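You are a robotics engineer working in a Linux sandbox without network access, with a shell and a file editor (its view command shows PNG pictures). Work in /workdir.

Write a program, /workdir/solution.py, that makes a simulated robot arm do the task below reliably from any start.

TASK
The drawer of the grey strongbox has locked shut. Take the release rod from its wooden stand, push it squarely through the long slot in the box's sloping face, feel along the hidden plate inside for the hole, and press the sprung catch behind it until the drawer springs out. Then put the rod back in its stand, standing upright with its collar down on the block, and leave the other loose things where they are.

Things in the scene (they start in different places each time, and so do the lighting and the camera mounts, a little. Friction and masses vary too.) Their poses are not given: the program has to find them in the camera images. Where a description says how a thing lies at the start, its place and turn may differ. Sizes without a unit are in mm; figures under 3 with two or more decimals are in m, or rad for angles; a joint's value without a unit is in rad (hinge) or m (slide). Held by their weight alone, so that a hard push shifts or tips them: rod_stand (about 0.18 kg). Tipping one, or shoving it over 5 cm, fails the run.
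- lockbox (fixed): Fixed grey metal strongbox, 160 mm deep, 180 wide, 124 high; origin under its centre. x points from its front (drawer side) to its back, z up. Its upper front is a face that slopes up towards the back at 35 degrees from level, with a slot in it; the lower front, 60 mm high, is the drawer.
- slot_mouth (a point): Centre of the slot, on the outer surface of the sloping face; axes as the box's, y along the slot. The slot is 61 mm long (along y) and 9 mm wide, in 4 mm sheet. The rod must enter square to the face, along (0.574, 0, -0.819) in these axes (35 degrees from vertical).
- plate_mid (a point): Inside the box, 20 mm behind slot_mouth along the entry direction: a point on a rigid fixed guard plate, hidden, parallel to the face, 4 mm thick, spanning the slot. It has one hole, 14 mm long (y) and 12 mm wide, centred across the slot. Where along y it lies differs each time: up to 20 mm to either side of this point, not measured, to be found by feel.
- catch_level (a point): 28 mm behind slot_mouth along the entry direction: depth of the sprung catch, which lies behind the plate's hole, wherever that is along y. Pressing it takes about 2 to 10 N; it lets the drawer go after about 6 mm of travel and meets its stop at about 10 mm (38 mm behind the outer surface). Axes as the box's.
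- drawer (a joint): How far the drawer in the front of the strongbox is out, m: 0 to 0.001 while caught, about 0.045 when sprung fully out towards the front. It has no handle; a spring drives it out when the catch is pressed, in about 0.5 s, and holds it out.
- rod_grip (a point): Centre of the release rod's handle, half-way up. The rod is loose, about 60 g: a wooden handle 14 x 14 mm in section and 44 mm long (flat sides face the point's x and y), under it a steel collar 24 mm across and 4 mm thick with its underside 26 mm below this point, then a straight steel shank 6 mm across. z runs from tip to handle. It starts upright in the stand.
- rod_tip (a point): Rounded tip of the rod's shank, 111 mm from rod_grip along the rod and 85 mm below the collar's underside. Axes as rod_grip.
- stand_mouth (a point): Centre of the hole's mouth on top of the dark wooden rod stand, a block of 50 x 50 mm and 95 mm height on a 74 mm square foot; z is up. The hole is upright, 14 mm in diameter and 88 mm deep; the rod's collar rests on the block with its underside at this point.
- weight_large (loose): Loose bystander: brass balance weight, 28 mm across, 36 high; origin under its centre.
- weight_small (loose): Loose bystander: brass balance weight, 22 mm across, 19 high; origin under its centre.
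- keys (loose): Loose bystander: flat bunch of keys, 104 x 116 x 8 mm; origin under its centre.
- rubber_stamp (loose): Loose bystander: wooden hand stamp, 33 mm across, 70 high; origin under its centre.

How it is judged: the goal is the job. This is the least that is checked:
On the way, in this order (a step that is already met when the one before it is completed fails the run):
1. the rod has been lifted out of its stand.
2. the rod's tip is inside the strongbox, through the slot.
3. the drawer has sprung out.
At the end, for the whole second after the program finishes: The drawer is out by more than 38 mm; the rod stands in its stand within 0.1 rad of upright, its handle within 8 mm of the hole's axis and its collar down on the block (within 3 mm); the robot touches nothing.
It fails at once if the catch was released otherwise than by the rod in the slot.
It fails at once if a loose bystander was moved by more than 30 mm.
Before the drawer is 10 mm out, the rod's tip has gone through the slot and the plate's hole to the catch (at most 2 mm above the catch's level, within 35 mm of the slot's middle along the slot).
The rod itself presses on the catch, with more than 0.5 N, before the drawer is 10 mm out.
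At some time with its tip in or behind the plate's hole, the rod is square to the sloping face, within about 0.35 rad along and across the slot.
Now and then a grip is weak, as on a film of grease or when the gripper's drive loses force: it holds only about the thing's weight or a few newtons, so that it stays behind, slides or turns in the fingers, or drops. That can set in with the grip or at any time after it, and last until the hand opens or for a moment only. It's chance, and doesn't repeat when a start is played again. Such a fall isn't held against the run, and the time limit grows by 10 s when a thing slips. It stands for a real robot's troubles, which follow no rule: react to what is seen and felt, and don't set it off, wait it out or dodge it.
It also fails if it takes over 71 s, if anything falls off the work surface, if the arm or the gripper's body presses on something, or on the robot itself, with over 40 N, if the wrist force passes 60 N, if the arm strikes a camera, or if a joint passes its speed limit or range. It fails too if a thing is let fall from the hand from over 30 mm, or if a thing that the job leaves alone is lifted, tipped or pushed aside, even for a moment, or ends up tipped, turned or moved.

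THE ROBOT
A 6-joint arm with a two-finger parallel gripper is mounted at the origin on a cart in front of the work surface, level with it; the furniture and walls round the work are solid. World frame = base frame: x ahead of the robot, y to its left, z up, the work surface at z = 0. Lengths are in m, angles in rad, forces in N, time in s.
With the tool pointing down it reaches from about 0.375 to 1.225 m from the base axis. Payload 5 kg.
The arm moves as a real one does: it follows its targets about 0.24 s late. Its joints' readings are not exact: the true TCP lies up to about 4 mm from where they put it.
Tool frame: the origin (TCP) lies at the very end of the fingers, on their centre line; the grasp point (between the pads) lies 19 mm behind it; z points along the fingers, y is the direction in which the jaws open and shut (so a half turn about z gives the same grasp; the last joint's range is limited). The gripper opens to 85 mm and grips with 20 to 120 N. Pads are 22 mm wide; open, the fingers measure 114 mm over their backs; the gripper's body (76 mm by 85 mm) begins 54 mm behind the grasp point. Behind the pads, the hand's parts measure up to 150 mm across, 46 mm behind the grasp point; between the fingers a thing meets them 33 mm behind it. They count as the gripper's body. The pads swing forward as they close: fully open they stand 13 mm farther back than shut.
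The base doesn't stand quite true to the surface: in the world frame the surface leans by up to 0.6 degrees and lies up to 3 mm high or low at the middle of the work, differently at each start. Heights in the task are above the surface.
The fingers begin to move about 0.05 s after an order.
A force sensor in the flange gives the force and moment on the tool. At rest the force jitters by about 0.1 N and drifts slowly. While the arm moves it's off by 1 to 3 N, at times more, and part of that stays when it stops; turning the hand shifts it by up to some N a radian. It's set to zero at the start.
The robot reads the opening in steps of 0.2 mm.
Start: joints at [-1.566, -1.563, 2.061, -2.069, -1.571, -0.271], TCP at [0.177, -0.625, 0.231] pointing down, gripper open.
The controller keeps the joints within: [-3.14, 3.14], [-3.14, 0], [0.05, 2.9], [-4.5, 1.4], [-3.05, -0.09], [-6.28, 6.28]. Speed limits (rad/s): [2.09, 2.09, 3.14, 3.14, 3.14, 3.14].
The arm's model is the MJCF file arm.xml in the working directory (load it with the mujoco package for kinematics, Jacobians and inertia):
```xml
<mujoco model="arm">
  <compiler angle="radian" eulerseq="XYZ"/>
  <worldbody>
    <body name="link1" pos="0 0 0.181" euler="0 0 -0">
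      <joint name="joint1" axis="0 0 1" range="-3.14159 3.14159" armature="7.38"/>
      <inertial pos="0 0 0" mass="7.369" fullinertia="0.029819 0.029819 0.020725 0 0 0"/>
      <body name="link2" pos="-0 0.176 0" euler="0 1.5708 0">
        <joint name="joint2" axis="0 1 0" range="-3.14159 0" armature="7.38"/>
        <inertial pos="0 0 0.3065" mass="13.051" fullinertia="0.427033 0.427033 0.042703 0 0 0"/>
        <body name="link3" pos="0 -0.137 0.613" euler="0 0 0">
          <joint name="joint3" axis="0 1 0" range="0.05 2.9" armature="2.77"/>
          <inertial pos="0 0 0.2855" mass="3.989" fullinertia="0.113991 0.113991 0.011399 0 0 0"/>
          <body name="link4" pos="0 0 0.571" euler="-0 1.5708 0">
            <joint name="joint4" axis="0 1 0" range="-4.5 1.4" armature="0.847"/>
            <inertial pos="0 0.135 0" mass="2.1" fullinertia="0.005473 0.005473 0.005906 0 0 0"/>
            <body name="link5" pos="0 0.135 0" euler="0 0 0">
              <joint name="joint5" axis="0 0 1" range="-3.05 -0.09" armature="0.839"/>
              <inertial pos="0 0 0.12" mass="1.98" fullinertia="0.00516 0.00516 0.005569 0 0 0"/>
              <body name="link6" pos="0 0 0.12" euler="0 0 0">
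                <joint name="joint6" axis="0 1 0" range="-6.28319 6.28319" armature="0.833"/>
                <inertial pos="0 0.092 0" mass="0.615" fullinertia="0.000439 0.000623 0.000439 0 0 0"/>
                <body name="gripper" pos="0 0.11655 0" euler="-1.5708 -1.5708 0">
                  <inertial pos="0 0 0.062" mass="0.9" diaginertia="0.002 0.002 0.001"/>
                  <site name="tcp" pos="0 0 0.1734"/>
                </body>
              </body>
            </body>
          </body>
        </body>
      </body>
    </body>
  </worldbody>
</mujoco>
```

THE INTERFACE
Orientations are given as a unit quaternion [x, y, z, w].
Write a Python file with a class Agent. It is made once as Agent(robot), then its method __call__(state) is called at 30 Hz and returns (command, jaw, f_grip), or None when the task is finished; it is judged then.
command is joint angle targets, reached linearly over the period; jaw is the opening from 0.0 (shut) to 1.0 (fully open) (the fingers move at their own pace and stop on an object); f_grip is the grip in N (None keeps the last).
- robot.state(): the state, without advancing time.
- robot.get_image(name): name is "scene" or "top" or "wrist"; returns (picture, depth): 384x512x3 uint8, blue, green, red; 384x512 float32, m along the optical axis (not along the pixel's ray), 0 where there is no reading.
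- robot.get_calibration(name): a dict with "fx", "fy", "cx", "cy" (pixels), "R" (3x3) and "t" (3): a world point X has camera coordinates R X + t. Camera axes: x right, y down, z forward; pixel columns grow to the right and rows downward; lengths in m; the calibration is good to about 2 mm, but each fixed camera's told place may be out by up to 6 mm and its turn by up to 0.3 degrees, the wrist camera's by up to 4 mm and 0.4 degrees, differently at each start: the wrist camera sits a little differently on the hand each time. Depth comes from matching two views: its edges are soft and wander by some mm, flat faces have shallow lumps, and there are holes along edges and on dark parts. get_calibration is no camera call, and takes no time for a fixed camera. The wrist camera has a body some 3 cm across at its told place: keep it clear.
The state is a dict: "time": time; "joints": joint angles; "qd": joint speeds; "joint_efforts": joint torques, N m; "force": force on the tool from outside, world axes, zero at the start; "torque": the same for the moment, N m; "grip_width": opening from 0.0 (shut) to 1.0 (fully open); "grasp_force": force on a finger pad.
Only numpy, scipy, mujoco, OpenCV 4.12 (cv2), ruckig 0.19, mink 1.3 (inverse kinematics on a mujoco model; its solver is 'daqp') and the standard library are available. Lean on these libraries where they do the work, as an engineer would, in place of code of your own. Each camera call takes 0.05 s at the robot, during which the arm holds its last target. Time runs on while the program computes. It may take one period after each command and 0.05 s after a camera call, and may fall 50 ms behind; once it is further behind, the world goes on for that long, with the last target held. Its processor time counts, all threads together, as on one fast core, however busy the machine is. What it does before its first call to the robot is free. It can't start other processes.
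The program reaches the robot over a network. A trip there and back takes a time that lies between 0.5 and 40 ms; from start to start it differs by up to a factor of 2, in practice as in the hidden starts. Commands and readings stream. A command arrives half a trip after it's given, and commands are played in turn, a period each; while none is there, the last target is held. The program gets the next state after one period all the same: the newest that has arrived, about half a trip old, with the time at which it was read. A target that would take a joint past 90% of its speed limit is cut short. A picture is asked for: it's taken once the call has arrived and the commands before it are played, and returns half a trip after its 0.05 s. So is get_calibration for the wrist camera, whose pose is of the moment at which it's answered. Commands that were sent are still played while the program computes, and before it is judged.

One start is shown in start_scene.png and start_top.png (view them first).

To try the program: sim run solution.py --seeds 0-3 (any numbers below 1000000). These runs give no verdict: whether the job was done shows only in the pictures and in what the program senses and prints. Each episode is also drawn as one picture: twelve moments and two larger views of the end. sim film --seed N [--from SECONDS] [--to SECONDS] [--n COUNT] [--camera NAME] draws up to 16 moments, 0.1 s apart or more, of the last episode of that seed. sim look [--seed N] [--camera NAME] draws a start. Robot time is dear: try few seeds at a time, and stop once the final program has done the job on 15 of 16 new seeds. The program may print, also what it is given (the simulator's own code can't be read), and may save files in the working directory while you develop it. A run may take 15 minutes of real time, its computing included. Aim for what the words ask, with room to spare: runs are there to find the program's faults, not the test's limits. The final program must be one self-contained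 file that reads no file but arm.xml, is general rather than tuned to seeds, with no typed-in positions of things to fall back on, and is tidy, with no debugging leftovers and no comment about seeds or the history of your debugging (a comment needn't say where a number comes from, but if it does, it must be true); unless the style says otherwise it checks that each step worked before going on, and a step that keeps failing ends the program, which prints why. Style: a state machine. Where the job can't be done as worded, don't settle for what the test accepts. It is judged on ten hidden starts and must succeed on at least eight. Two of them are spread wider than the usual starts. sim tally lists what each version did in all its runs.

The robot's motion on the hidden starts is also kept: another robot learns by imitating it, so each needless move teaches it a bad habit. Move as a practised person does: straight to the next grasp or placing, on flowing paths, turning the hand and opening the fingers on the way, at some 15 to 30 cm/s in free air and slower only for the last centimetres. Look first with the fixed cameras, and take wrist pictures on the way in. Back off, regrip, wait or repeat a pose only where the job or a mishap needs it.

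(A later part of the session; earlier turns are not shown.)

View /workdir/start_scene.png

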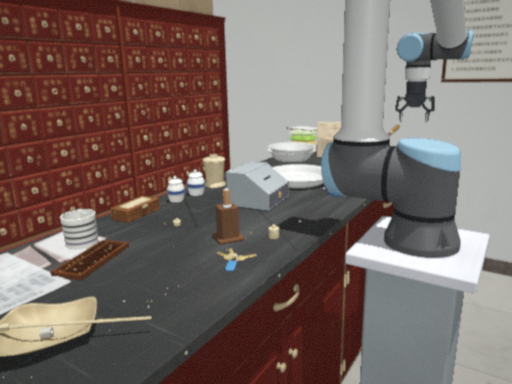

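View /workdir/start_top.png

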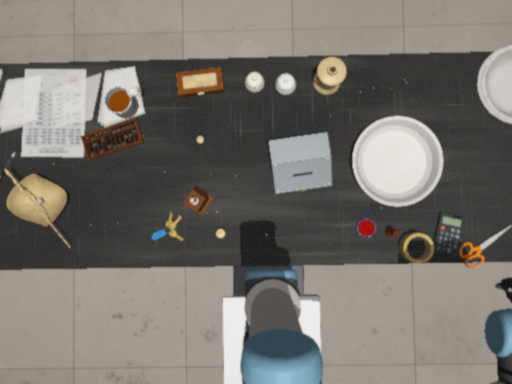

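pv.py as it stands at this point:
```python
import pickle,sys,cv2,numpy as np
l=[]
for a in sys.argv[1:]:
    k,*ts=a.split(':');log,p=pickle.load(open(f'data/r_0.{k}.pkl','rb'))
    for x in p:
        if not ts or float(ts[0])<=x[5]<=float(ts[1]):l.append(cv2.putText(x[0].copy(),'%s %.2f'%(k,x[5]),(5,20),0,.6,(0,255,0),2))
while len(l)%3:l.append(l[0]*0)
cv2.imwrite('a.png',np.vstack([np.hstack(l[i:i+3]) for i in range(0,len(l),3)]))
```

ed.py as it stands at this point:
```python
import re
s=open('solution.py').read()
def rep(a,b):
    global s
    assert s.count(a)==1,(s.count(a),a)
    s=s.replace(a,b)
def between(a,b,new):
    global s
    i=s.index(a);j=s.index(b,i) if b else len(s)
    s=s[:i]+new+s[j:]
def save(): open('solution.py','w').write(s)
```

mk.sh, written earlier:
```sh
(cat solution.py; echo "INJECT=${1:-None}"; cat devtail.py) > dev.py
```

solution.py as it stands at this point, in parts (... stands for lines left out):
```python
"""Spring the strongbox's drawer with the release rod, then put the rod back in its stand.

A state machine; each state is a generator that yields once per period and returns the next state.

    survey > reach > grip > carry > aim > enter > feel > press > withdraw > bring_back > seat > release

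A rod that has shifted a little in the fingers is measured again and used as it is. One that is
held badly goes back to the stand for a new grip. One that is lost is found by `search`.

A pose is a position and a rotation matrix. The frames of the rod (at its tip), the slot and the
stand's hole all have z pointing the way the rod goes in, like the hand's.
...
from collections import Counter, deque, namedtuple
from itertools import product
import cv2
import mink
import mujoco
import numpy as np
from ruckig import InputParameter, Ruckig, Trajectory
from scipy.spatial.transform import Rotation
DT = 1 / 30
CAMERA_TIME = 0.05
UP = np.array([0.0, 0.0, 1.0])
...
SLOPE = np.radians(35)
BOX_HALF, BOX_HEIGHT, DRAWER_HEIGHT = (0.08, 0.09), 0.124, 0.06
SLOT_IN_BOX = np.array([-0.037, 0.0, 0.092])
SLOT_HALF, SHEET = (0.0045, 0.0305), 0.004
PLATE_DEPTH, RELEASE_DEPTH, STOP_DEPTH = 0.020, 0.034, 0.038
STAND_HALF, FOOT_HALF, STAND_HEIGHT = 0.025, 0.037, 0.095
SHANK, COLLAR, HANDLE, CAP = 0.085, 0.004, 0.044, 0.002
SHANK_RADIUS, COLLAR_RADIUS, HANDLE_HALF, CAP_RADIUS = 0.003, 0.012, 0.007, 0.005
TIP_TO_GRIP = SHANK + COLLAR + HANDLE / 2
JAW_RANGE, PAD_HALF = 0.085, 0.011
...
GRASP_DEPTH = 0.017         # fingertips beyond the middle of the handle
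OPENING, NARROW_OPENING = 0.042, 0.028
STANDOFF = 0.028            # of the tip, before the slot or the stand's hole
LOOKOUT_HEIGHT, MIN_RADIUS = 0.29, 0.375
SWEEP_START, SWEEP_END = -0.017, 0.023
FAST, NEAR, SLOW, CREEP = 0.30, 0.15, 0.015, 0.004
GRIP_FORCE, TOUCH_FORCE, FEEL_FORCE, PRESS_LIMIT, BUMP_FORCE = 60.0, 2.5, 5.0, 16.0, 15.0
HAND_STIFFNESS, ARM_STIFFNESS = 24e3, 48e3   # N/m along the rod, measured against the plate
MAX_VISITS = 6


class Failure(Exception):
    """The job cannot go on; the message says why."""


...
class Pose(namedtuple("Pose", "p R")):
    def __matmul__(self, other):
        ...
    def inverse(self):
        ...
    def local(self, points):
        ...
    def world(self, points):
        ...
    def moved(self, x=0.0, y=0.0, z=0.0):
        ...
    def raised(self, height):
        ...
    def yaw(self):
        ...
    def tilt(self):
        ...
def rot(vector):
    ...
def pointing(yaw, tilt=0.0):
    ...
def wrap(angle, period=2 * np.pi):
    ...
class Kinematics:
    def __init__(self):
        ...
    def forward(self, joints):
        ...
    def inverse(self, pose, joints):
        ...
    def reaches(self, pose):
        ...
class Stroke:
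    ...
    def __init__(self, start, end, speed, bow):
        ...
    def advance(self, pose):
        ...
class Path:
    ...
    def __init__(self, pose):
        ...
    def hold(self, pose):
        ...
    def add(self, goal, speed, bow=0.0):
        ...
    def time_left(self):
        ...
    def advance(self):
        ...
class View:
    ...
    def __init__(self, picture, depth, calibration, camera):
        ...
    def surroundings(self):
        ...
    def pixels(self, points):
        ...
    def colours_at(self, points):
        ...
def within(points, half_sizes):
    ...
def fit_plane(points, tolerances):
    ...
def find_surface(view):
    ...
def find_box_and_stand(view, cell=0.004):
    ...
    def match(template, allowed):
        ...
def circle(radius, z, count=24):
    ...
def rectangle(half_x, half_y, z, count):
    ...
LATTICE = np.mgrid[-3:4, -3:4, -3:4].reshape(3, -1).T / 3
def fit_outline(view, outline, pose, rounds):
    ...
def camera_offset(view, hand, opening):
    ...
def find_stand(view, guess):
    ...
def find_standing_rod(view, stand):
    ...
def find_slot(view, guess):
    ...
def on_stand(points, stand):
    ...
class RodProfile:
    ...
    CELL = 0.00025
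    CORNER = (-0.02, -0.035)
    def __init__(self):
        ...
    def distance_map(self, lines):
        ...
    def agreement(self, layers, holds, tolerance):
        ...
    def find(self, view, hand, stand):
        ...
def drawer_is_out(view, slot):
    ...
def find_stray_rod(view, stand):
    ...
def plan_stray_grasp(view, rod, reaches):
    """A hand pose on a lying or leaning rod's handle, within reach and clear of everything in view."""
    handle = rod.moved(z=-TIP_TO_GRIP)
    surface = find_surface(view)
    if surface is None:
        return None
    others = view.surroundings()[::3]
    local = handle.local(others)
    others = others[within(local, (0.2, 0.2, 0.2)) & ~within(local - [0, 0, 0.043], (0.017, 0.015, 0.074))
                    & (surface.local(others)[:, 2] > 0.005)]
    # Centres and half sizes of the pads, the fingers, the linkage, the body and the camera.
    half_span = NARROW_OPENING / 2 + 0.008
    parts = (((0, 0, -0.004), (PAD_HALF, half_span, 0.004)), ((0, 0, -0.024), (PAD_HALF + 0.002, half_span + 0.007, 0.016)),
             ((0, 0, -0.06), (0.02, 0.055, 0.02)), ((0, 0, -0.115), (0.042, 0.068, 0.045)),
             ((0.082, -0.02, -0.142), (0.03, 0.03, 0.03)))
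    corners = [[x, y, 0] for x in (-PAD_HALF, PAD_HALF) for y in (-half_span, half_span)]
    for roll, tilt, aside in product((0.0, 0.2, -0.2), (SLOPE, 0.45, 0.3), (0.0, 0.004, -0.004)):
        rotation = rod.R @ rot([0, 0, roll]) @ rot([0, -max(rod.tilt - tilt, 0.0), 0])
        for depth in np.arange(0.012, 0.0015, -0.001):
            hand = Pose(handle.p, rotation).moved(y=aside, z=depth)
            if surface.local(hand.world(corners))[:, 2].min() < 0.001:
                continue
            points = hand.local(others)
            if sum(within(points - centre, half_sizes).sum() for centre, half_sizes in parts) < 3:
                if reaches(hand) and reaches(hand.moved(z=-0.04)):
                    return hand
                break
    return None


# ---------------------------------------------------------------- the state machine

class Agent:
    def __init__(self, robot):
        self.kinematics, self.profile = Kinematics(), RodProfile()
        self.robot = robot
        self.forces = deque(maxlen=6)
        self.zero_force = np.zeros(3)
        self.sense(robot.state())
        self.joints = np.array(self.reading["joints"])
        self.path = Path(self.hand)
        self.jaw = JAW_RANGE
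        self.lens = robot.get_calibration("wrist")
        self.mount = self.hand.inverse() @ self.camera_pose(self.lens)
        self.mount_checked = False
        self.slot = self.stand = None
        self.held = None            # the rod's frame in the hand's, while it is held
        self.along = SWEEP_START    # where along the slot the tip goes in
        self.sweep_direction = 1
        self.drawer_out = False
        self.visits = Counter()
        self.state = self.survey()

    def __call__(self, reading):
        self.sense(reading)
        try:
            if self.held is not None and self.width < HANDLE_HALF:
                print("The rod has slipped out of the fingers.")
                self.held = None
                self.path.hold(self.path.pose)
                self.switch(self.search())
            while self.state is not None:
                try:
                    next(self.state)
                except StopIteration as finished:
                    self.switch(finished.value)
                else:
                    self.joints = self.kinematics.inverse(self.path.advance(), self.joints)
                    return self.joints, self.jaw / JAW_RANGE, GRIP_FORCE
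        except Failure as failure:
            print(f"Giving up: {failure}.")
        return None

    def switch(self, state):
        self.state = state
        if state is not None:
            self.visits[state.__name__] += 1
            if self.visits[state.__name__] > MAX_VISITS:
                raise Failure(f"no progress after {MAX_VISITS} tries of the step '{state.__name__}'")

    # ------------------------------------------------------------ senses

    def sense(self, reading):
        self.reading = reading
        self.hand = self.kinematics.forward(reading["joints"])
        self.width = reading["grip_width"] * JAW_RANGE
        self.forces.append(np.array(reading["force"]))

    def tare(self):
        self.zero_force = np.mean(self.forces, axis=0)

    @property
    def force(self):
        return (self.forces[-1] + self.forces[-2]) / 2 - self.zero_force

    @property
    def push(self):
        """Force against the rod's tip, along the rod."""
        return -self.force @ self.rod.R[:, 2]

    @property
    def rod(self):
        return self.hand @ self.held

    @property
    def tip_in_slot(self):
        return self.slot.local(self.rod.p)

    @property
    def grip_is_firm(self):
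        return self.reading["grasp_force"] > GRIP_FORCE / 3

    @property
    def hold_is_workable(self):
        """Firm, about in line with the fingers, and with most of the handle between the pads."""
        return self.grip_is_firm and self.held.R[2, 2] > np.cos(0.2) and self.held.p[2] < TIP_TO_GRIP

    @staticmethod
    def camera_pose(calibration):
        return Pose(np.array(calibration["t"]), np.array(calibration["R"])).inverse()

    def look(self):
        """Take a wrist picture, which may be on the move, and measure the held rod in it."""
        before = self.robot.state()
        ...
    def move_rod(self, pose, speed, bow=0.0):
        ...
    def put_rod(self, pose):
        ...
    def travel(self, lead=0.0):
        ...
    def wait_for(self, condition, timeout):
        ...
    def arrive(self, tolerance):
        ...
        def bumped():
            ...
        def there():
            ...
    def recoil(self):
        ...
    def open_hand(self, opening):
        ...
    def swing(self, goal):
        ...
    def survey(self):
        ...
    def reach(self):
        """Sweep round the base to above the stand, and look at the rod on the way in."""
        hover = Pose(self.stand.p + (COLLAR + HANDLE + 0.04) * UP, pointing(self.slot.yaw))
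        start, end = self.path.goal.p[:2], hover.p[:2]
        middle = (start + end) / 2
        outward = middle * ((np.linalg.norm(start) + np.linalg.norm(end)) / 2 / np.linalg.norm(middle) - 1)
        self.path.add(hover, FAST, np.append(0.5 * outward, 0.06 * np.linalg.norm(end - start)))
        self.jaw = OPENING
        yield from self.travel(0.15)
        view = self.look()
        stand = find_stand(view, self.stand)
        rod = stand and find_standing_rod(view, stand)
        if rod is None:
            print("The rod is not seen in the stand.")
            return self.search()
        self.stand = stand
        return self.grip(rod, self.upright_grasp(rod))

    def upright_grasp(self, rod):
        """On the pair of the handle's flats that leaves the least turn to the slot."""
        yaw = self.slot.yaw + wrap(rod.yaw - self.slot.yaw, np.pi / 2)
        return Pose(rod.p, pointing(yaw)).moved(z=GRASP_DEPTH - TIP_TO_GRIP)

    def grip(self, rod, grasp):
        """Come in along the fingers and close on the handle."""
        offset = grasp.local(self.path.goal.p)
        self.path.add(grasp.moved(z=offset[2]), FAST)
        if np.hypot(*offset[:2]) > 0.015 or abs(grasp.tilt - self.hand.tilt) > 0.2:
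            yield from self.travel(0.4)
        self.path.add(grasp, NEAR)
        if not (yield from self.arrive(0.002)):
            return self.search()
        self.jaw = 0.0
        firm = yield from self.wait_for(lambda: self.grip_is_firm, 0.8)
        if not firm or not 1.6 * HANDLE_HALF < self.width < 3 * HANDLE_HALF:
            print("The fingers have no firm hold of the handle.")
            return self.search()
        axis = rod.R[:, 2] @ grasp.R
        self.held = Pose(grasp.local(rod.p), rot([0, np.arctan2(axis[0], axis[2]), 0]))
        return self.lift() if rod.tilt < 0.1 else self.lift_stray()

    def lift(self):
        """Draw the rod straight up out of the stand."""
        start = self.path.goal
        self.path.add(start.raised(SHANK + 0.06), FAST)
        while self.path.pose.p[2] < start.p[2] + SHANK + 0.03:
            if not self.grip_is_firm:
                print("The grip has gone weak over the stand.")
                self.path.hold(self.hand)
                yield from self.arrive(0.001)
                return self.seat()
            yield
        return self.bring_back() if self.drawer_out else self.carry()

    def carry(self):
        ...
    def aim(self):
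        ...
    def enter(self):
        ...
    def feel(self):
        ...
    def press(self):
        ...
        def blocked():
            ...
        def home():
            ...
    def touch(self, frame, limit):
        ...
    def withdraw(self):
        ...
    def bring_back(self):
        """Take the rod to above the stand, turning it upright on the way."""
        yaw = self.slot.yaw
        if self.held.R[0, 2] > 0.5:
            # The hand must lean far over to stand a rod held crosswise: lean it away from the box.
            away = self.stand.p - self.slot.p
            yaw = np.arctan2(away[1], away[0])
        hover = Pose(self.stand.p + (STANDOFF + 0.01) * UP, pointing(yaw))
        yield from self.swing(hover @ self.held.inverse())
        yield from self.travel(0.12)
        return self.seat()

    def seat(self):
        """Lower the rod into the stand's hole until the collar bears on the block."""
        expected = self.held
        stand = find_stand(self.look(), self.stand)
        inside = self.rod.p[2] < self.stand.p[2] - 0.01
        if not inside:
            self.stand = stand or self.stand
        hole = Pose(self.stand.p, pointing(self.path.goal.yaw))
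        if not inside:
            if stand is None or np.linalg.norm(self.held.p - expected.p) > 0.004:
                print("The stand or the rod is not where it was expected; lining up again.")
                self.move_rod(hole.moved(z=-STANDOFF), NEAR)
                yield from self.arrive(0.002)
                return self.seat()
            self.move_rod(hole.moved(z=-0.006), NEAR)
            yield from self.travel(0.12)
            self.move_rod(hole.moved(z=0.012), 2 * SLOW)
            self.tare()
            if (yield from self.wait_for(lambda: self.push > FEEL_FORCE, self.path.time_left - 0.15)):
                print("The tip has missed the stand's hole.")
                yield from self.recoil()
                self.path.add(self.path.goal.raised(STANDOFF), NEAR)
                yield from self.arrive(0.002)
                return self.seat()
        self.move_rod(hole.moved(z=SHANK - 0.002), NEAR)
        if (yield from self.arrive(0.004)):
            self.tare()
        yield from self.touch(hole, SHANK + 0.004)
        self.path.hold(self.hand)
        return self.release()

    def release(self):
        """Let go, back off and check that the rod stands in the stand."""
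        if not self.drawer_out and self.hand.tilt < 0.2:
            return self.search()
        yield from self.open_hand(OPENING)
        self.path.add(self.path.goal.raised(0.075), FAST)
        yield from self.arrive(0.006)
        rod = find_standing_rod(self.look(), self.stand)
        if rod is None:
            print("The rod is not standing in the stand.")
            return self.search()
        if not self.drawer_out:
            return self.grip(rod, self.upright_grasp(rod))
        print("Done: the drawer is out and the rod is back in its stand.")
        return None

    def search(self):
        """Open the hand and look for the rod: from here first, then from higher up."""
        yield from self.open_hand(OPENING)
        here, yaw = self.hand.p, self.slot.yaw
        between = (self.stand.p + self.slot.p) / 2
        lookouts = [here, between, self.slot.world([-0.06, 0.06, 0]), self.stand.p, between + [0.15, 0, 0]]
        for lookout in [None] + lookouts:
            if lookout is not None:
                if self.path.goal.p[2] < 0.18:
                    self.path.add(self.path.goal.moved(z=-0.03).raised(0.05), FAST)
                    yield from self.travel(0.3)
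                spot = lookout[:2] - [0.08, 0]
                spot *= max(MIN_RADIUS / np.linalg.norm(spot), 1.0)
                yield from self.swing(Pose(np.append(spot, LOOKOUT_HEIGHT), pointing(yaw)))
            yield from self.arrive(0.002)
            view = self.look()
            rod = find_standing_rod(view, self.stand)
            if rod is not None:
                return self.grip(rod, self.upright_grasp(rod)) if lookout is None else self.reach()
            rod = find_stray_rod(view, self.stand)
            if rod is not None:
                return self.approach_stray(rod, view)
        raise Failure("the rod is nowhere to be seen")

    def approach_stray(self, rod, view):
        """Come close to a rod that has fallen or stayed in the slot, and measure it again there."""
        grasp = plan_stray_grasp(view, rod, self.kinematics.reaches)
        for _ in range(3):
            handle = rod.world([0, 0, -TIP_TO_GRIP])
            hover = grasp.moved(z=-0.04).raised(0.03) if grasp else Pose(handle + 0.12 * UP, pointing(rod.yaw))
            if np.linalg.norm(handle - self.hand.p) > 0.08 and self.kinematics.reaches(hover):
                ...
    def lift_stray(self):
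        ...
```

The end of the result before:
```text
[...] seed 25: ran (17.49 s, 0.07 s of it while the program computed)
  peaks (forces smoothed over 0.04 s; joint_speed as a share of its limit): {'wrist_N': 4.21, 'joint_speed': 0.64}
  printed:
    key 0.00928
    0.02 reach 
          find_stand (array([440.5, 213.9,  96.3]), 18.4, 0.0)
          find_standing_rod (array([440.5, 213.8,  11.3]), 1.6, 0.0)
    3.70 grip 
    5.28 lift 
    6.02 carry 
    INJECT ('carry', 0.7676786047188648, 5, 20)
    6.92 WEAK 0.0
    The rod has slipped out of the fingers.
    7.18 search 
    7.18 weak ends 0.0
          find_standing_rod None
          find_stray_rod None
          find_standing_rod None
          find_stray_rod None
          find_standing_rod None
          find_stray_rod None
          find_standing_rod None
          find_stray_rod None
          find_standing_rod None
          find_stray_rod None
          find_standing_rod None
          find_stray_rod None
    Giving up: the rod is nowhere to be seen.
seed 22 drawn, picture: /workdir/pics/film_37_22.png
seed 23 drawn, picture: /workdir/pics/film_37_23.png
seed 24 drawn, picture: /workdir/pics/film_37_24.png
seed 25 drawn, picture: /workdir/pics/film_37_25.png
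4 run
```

```bash
cd /workdir; python pv.py 03250:18:23.9 05373:17:17.7 00928:7:20; cp a.png b.png
```

View /workdir/b.png

View /workdir/pics/film_37_22.png

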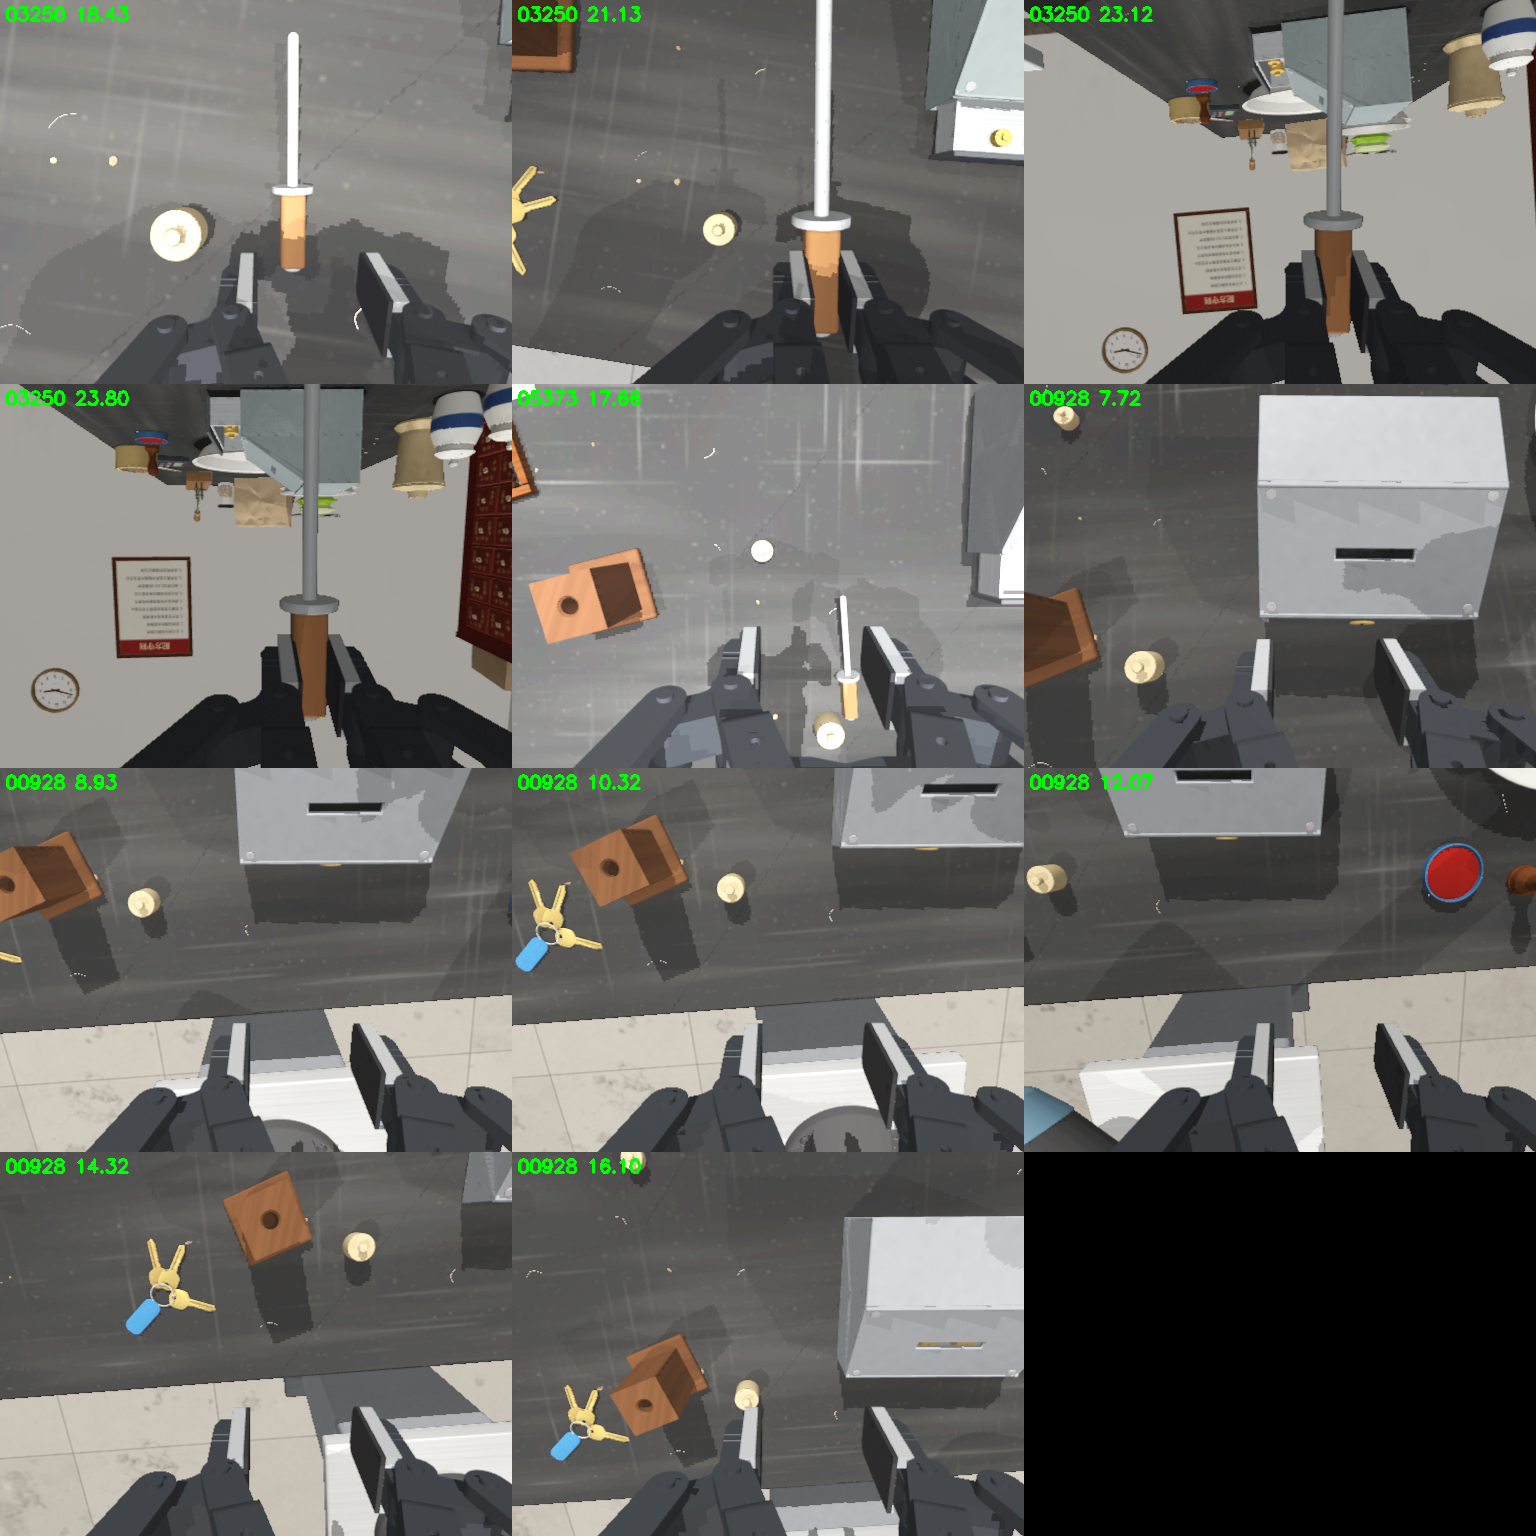

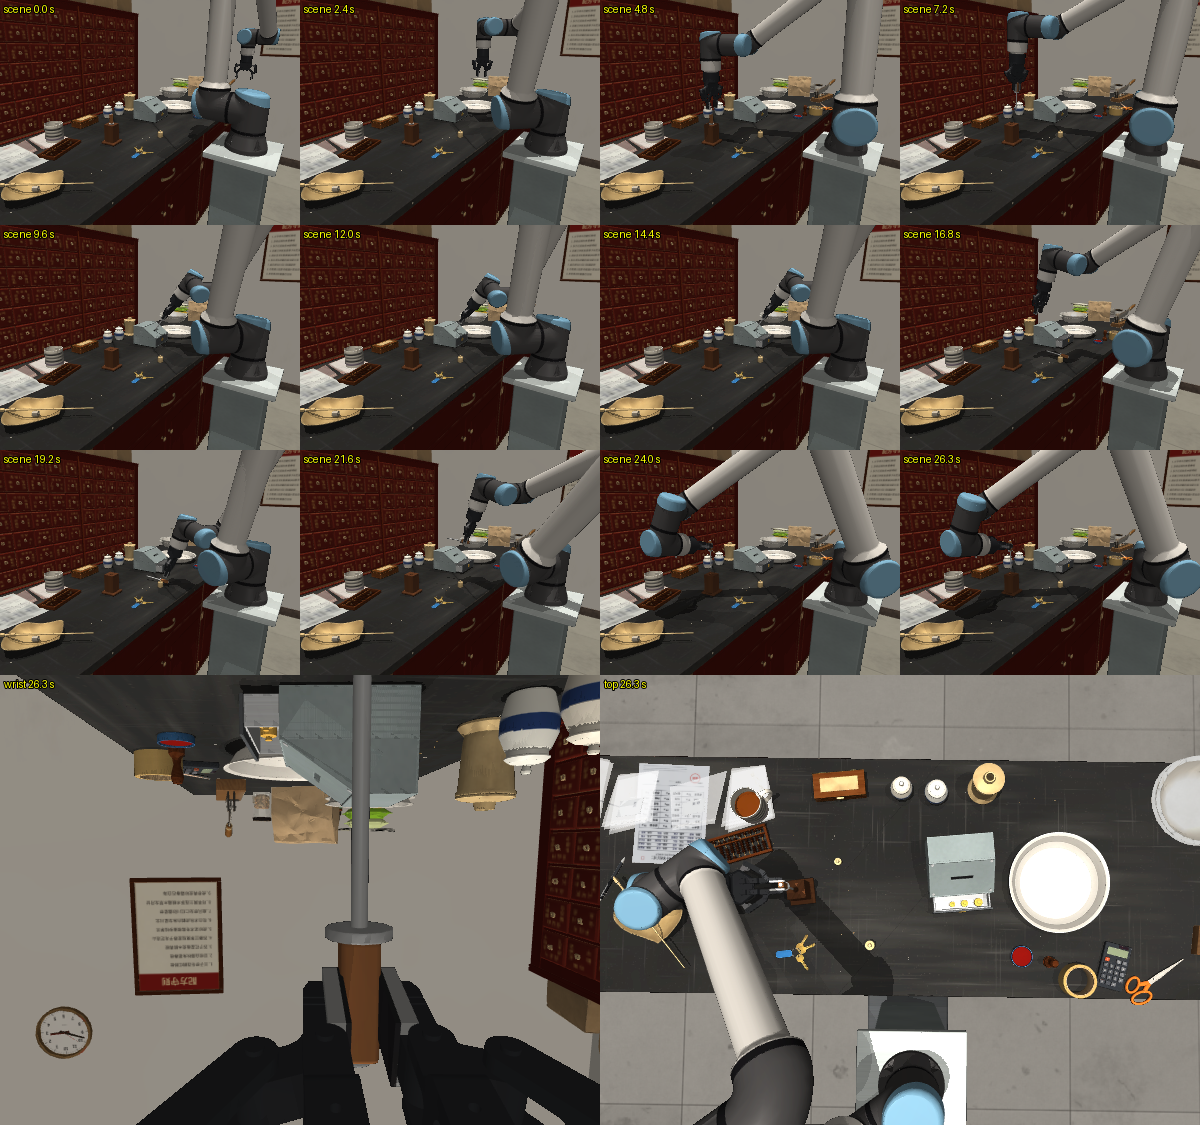

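```bash
cd /workdir; cat > e6.py <<'E'
from ed import *
rep("MAX_VISITS = 6","MAX_VISITS = 8")
rep("spot = lookout[:2] - [0.08, 0]","spot = lookout[:2] - [0.05, 0]")
rep('''    for roll, tilt, aside in product((0.0, 0.2, -0.2), (SLOPE, 0.45, 0.3), (0.0, 0.004, -0.004)):
''','''    for roll, ahead, aside, tilt in product((0.0, 0.2, -0.2), (0.0, 0.006), (0.0, 0.004, -0.004), (SLOPE, 0.45, 0.32, 0.2)):
''')
rep("hand = Pose(handle.p, rotation).moved(y=aside, z=depth)","hand = Pose(handle.world([0, 0, ahead]), rotation).moved(y=aside, z=depth)")
rep('''    @staticmethod
''','''    @property
    def held_crosswise(self):
        return self.held.R[0, 2] > np.sin(0.5)

    @staticmethod
''')
rep("if self.held.R[0, 2] > 0.5:","if self.held_crosswise:")
rep('''        self.stand = stand
        return self.grip(rod, self.upright_grasp(rod))

    def upright_grasp(self, rod):
        """On the pair of the handle's flats that leaves the least turn to the slot."""
        yaw = self.slot.yaw + wrap(rod.yaw - self.slot.yaw, np.pi / 2)
        return Pose(rod.p, pointing(yaw)).moved(z=GRASP_DEPTH - TIP_TO_GRIP)
''','''        self.stand = stand
        return self.take_or_finish(rod)

    def take_or_finish(self, rod):
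        """The state that follows on seeing the rod in its stand."""
        if self.drawer_out:
            print("Done: the drawer is out and the rod is back in its stand.")
            return None
        yaw = self.slot.yaw + wrap(rod.yaw - self.slot.yaw, np.pi / 2)  # the flats that leave the least turn to the slot
        return self.grip(rod, Pose(rod.p, pointing(yaw)).moved(z=GRASP_DEPTH - TIP_TO_GRIP))
''')
rep("return self.bring_back() if self.drawer_out else self.carry()","return self.carry()")
rep("        self.drawer_out = False\n","        self.drawer_out = False\n        self.stand_misses = 0\n")
rep('''                yield from self.arrive(0.001)
                return self.seat()''','''                yield from self.arrive(0.002)
                self.look()
                return self.seat() if self.rod.p[2] < self.stand.p[2] - 0.005 else self.bring_back()''')
between("        yield from self.travel(0.12)\n        return self.seat()","    def search",'''        yield from self.travel(0.12)
        return self.thread()

    def thread(self):
        """Line the tip up with the stand's hole and ease it in."""
        expected = self.held
        stand = find_stand(self.look(), self.stand)
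        self.stand = stand or self.stand
        hole = Pose(self.stand.p, pointing(self.path.goal.yaw))
        if stand is None:
            # With a leaning hand the stand is out of view: go by memory, and after a miss try round about.
            hole = hole.moved(*STAND_TRIES[self.stand_misses % len(STAND_TRIES)])
        if np.linalg.norm(self.held.p - expected.p) > 0.004:
            print("The rod has shifted in the fingers; lining up again.")
            self.move_rod(hole.moved(z=-STANDOFF), NEAR)
            yield from self.arrive(0.002)
            return self.thread()
        self.move_rod(hole.moved(z=-0.006), NEAR)
        yield from self.travel(0.12)
        self.move_rod(hole.moved(z=0.012), 1.7 * SLOW)
        self.tare()
        if (yield from self.wait_for(lambda: self.push > FEEL_FORCE, self.path.time_left - 0.12)):
            print("The tip has missed the stand's hole.")
            self.stand_misses += 1
            yield from self.recoil()
            self.path.add(self.path.goal.raised(0.015), NEAR)
            yield from self.arrive(0.002)
            return self.thread()
        return self.seat()

    def seat(self):
        """Lower the rod in the hole until the collar bears on the block."""
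        def drop_left():
            return self.rod.p[2] - (self.stand.p[2] - SHANK)

        if drop_left() > 0.0015:
            rod = self.path.goal @ self.held
            hole = Pose(np.append(rod.p[:2], self.stand.p[2]), rod.R)
            self.move_rod(hole.moved(z=SHANK - 0.002), NEAR)
            if (yield from self.arrive(0.004)):
                self.tare()
            yield from self.touch(hole, SHANK + 0.006)
            self.path.hold(self.hand)
        if not self.drawer_out and self.hand.tilt < 0.2:
            return self.search()
        return self.release()

    def release(self):
        """Let go, rise clear and check that the rod stands in the stand."""
        yield from self.open_hand(OPENING)
        self.path.add(self.path.goal.raised(0.075), FAST)
        if self.hand.tilt > 0.2:
            yield from self.travel(0.2)
            return self.reach()
        yield from self.arrive(0.006)
        view = self.look()
        self.stand = find_stand(view, self.stand) or self.stand
        rod = find_standing_rod(view, self.stand)
        if rod is None:
            print("The rod is not standing in the stand.")
            return self.search()
        return self.take_or_finish(rod)

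''')
rep('''            if rod is not None:
                return self.grip(rod, self.upright_grasp(rod)) if lookout is None else self.reach()
''','''            if rod is not None:
                if lookout is not None:
                    return self.reach()
                return self.release() if self.drawer_out else self.take_or_finish(rod)
''')
rep("survey > reach > grip > carry > aim > enter > feel > press > withdraw > bring_back > seat > release","survey > reach > grip > lift > carry > aim > enter > feel > press > withdraw > bring_back > thread > seat > release")
save()
E
python e6.py; sh mk.sh "lambda r:(['carry','bring_back'][r.integers(2)],r.uniform(.5,1.4),5,20)"; sim run dev.py --seeds 22-22 | grep -v -e camera_off -e find_slot | sed -n '1,2p;/INJECT/,$p'
sh mk.sh "lambda r:(['carry','aim','enter','enter','press','withdraw'][r.integers(6)],r.uniform(.1,.6),900,r.uniform(13.8,14.1))"; sim run dev.py --seeds 30-34 | grep -v -e camera_off -e find_slot
```

```text
seed 22: stopped at 23.31 s: the program stopped with an error, or used up its computing time (23.31 s, 0.23 s of it while the program computed)
  peaks (forces smoothed over 0.04 s; joint_speed as a share of its limit): {'wrist_N': 9.64, 'joint_speed': 0.47}
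    INJECT ('bring_back', 0.9643337385412418, 5, 20)
    15.47 WEAK 0.0
    The rod has slipped out of the fingers.
    15.73 search 
    15.73 weak ends 0.0
          find_standing_rod None
          find_stray_rod (array([511.6,  83.5,  16.2]), 5.5, 95.2)
    16.27 approach_stray 
          plan_stray_grasp (array([402.8,  73.1,   2.4]), 5.5, 18.3)
          find_stray_rod (array([511.6,  82.7,  19.5]), 5.3, 96.5)
          plan_stray_grasp (array([403.1,  72.6,   3.1]), 5.3, 18.3)
    18.47 grip 
    19.93 lift_stray 
          held [109.8   0.   20.7] 77.8
          drawer_is_out 1000.0
    21.20 bring_back 
    23.22 thread 
          held [109.8   0.   20.7] 77.8
          find_stand None
seed 22 drawn, picture: /workdir/pics/film_38_22.png
1 run
seed 30: ran (30.46 s, 0.29 s of it while the program computed)
  peaks (forces smoothed over 0.04 s; joint_speed as a share of its limit): {'wrist_N': 14.79, 'joint_speed': 0.47}
  printed:
    key 0.02940
    0.02 reach 
          find_stand (array([418.1, 222.4,  91.4]), 71.8, 0.0)
          find_standing_rod (array([418.2, 224.7,   6.4]), 75.7, 0.0)
    3.68 grip 
    5.30 lift 
    6.03 carry 
    INJECT ('carry', 0.19184415247044043, 900, 13.936751828487274)
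    6.33 WEAK 8.8
    7.53 aim 
          held [ 0.  0. 94.] 0.0
    The rod is held badly; taking it back for a new grip.
    7.53 bring_back 
    9.28 thread 
          held [ 0.  0. 94.] 0.0
          find_stand (array([418.2, 223.5,  91.4]), 72.0, 0.0)
    10.63 seat 
    13.20 search 
    13.20 weak ends 6.0
          find_standing_rod (array([418.3, 217.2,   6.4]), 94.1, 0.0)
    13.43 grip 
    14.32 lift 
    15.05 carry 
    16.52 aim 
          held [ 2.   0.  94.5] 1.0
          held [ 1.4  0.  94.3] 0.7
    17.43 enter 
    20.52 press [ -0.1 -17.   22.6]
          held [ 2.4  0.  94.5] 1.1
    21.75 withdraw [  1.  -16.9  36.7]
          held [ 1.4  0.  94.5] 0.7
          drawer_is_out 1000.0
    22.68 bring_back 
    24.50 thread 
          held [ 1.7  0.  94.5] 0.8
          find_stand (array([417.9, 222.4,  91.4]), 72.1, 0.0)
    25.85 seat 
    27.75 release 
          find_stand (array([418.6, 220.7,  91.5]), 72.0, 0.0)
          find_standing_rod (array([418.4, 222.6,   6.5]), 90.3, 0.0)
    Done: the drawer is out and the rod is back in its stand.
    28.98 None 
seed 31: stopped at 71.00 s: out of time (71.0 s, 0.48 s of it while the program computed)
  peaks (forces smoothed over 0.04 s; joint_speed as a share of its limit): {'wrist_N': 10.7, 'joint_speed': 0.52}
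  printed:
    key 0.02704
    0.02 reach 
          find_stand (array([526.8, 382.5,  98.7]), 5.7, 0.0)
          find_standing_rod (array([526. , 382.7,  13.7]), 5.7, 0.0)
    4.42 grip 
    5.97 lift 
    6.71 carry 
    8.47 aim 
          held [ 1.3  0.  94.8] 0.7
          held [ 1.6  0.  95. ] 0.8
    9.32 enter 
    12.18 feel [ -0.  -17.   21.4]
    14.92 press [-0.1 16.3 23.1]
          held [ 2.   0.  94.8] 1.0
    16.12 withdraw [ 0.5 16.5 36.3]
    INJECT ('withdraw', 0.18763905540026374, 900, 13.991135783144646)
    16.43 WEAK 15.3
          held [  5.1   0.  138.3] 12.1
          drawer_is_out 1000.0
    17.00 bring_back 
    19.28 thread 
          held [  5.1   0.  138.3] 12.1
          find_stand (array([526.9, 381.7,  98.6]), 5.8, 0.0)
    20.63 seat 
    23.73 release 
    23.73 weak ends 0.0
    24.63 reach 
          find_stand (array([526.3, 383.1,  97.8]), 5.8, 0.0)
          find_standing_rod None
    The rod is not seen in the stand.
    25.20 search 
          find_standing_rod None
          find_stray_rod None
          find_standing_rod None
          find_stray_rod (array([640.9, 461.6,  -0.1]), -85.2, 84.5)
    26.94 approach_stray 
          plan_stray_grasp None
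          find_stray_rod None
    29.12 search 
          find_standing_rod None
          find_stray_rod None
          find_standing_rod None
          find_stray_rod None
          find_standing_rod None
          find_stray_rod None
          find_standing_rod None
          find_stray_rod (array([ 616.3, -123.1,   71.8]), -4.7, 45.9)
    36.06 approach_stray 
          plan_stray_grasp (array([ 543.7, -117.1,  139.3]), -4.7, 35.0)
          find_stray_rod None
    37.57 search 
          find_standing_rod None
          find_stray_rod None
          find_standing_rod None
          find_stray_rod None
          find_standing_rod None
          find_stray_rod None
          find_standing_rod None
          find_stray_rod (array([ 613.7, -113.3,   69.6]), 2.8, 44.1)
    42.93 approach_stray 
          plan_stray_grasp (array([ 543.5, -116.8,  139.5]), 2.8, 35.0)
          find_stray_rod None
    44.44 search 
          find_standing_rod None
          find_stray_rod None
          find_standing_rod None
          find_stray_rod None
          find_standing_rod None
          find_stray_rod None
          find_standing_rod None
          find_stray_rod (array([ 613.3, -114.9,   69. ]), 1.4, 43.8)
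    49.81 approach_stray 
          plan_stray_grasp (array([ 543.4, -116.6,  139.3]), 1.4, 35.0)
          find_stray_rod None
    51.32 search 
          find_standing_rod None
          find_stray_rod None
          find_standing_rod None
          find_stray_rod None
          find_standing_rod None
          find_stray_rod None
          find_standing_rod None
          find_stray_rod (array([ 613.5, -114.6,   69.4]), 1.7, 43.7)
    56.68 approach_stray 
          plan_stray_grasp (array([ 543.8, -116.6,  139.8]), 1.7, 35.0)
          find_stray_rod None
    58.18 search 
          find_standing_rod None
          find_stray_rod None
          find_standing_rod None
          find_stray_rod None
          find_standing_rod None
          find_stray_rod None
          find_standing_rod None
          find_stray_rod (array([ 618.5, -122.4,   73.9]), -4.1, 47.3)
    63.55 approach_stray 
          plan_stray_grasp (array([ 544.1, -117. ,  139.4]), -4.1, 35.0)
          find_stray_rod None
    65.05 search 
          find_standing_rod None
          find_stray_rod None
          find_standing_rod None
          find_stray_rod None
          find_standing_rod None
          find_stray_rod None
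          find_standing_rod None
          find_stray_rod (array([ 616.1, -116.6,   71.4]), 0.1, 45.9)
    70.42 approach_stray 
          plan_stray_grasp (array([ 543.3, -116.7,  138.8]), 0.1, 35.0)
seed 32: ran (31.72 s, 0.34 s of it while the program computed)
  peaks (forces smoothed over 0.04 s; joint_speed as a share of its limit): {'wrist_N': 7.9, 'joint_speed': 0.42}
  printed:
    key 0.03722
    0.02 reach 
          find_stand (array([446.4, 285.6,  99. ]), 76.7, 0.0)
          find_standing_rod (array([446.1, 284.9,  14. ]), 76.7, 0.0)
    4.01 grip 
    5.55 lift 
    6.28 carry 
    7.88 aim 
          held [-0.6  0.  95.2] 0.1
    INJECT ('aim', 0.20852868375864123, 900, 13.905419785315612)
    8.22 WEAK 10.3
          held [-0.4  0.  95. ] 0.3
    The rod is held badly; taking it back for a new grip.
    8.72 bring_back 
    10.80 thread 
          held [-0.5  0.  94.8] 0.3
          find_stand (array([445.8, 284.5,  99.1]), 76.4, 0.0)
    12.14 seat 
    14.18 search 
    14.18 weak ends 2.1
          find_standing_rod (array([447.5, 284.4,  14.1]), 85.5, 0.0)
    14.41 grip 
    15.19 lift 
    15.93 carry 
    17.56 aim 
          held [-0.6  0.  95. ] 0.4
          held [-0.6  0.  95. ] 0.4
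    18.41 enter 
    21.44 press [ -0.1 -17.   22.6]
          held [-1.3  0.  95.2] 0.1
    22.68 withdraw [ -0.6 -16.9  36.7]
          held [-0.9  0.  95. ] 0.3
          drawer_is_out 1000.0
    23.55 bring_back 
    25.61 thread 
          held [-0.9  0.  95.2] 0.3
          find_stand (array([445.4, 283. ,  99.1]), 76.2, 0.0)
    26.95 seat 
    29.05 release 
          find_stand (array([445.7, 283.4,  99. ]), 76.6, 0.0)
          find_standing_rod (array([445.6, 283.1,  14. ]), 80.4, 0.0)
    Done: the drawer is out and the rod is back in its stand.
    30.28 None 
seed 33: ran (24.15 s, 0.25 s of it while the program computed)
  peaks (forces smoothed over 0.04 s; joint_speed as a share of its limit): {'wrist_N': 10.4, 'joint_speed': 0.42}
  printed:
    key 0.05461
    0.02 reach 
          find_stand (array([478.8, 360.1,  93.6]), 71.7, 0.0)
          find_standing_rod (array([478.5, 359.4,   8.6]), 45.8, 0.0)
    4.25 grip 
    5.83 lift 
    6.57 carry 
    8.27 aim 
          held [ 0.6  0.  94.7] -0.0
          held [ 0.4  0.  94.7] -0.0
    9.15 enter 
    11.78 feel [ -0. -17.  21.]
    13.72 press [-0.1  4.9 22.4]
          held [ 1.   0.  94.7] 0.2
    14.98 withdraw [ 0.6  5.1 36.7]
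    INJECT ('withdraw', 0.23955872138567783, 900, 13.807675570061745)
    15.35 WEAK 15.3
          held [ 0.4  0.  94.5] -0.0
          drawer_is_out 1000.0
    15.92 bring_back 
    18.06 thread 
          held [ 0.4  0.  94.7] -0.0
          find_stand (array([478.9, 357.5,  94.2]), 71.4, 0.0)
    19.40 seat 
    21.47 release 
    21.47 weak ends 8.0
          find_stand (array([478.1, 357.5,  93.8]), 71.2, 0.0)
          find_standing_rod (array([480.3, 357.2,   8.8]), 84.2, 0.0)
    Done: the drawer is out and the rod is back in its stand.
    22.70 None 
seed 34: ran (42.98 s, 0.6 s of it while the program computed)
  peaks (forces smoothed over 0.04 s; joint_speed as a share of its limit): {'wrist_N': 8.72, 'joint_speed': 0.6}
  printed:
    key 0.04066
    0.02 reach 
          find_stand (array([573.6, 179.2,  93. ]), 28.4, 0.0)
          find_standing_rod (array([573.2, 179.4,   8. ]), 50.6, 0.0)
    3.75 grip 
    5.37 lift 
    6.10 carry 
    7.23 aim 
          held [-1.4  0.  94.2] -0.3
          held [-0.9  0.  94.2] -0.0
    8.12 enter 
    INJECT ('enter', 0.1623790383409973, 900, 14.051646013041703)
    8.38 WEAK 13.2
    11.18 press [ -0.  -17.   22.6]
          held [102.1   0.   94.8] 55.0
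    12.42 withdraw [102.9 -17.   37.2]
    The grip is too weak to draw the rod out; gripping anew while the box holds it.
    12.42 search 
    12.42 weak ends 0.0
          find_standing_rod None
          find_stray_rod None
          find_standing_rod None
          find_stray_rod (array([509.4,  -8.7,  84.8]), -3.2, 80.8)
    14.60 approach_stray 
          plan_stray_grasp (array([405.2,  -2.9,  91.8]), -3.2, 25.8)
          find_stray_rod (array([508.1,  -8.6,  86.4]), -3.5, 80.8)
          plan_stray_grasp (array([403.9,  -2.2,  93.3]), -3.5, 25.8)
    16.15 grip 
    17.58 lift_stray 
          held [57.1  0.  81.3] 33.8
          drawer_is_out 0.0
    18.55 bring_back 
    20.24 thread 
          held [57.1  0.  81.3] 33.8
          find_stand (array([574.4, 180.4,  93.4]), 28.0, 0.0)
    21.64 seat 
    23.71 release 
    24.64 reach 
          find_stand (array([573.3, 179.9,  93.1]), 28.5, 0.0)
          find_standing_rod (array([574.6, 178.9,   8.1]), 67.5, 0.0)
    25.94 grip 
    27.52 lift 
    28.26 carry 
    29.36 aim 
          held [-0.2  0.  94.3] -0.0
          held [-0.6  0.  94.3] -0.2
    30.21 enter 
    33.26 press [  0.  -16.9  22.5]
          held [ 0.3  0.  94.3] 0.3
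    34.52 withdraw [  1.2 -16.6  36.6]
          held [-0.5  0.  94.3] -0.2
          drawer_is_out 1000.0
    35.46 bring_back 
    36.96 thread 
          held [-0.7  0.  94.3] -0.3
          find_stand (array([573.5, 179.3,  93.4]), 28.0, 0.0)
    38.31 seat 
    40.24 release 
          find_stand (array([573.5, 180. ,  93. ]), 28.2, 0.0)
          find_standing_rod (array([573.7, 178.6,   8. ]), 6.1, 0.0)
    Done: the drawer is out and the rod is back in its stand.
    41.51 None 
seed 30 drawn, picture: /workdir/pics/film_43_30.png
seed 31 drawn, picture: /workdir/pics/film_43_31.png
seed 32 drawn, picture: /workdir/pics/film_43_32.png
seed 33 drawn, picture: /workdir/pics/film_43_33.png
seed 34 drawn, picture: /workdir/pics/film_43_34.png
5 run
```

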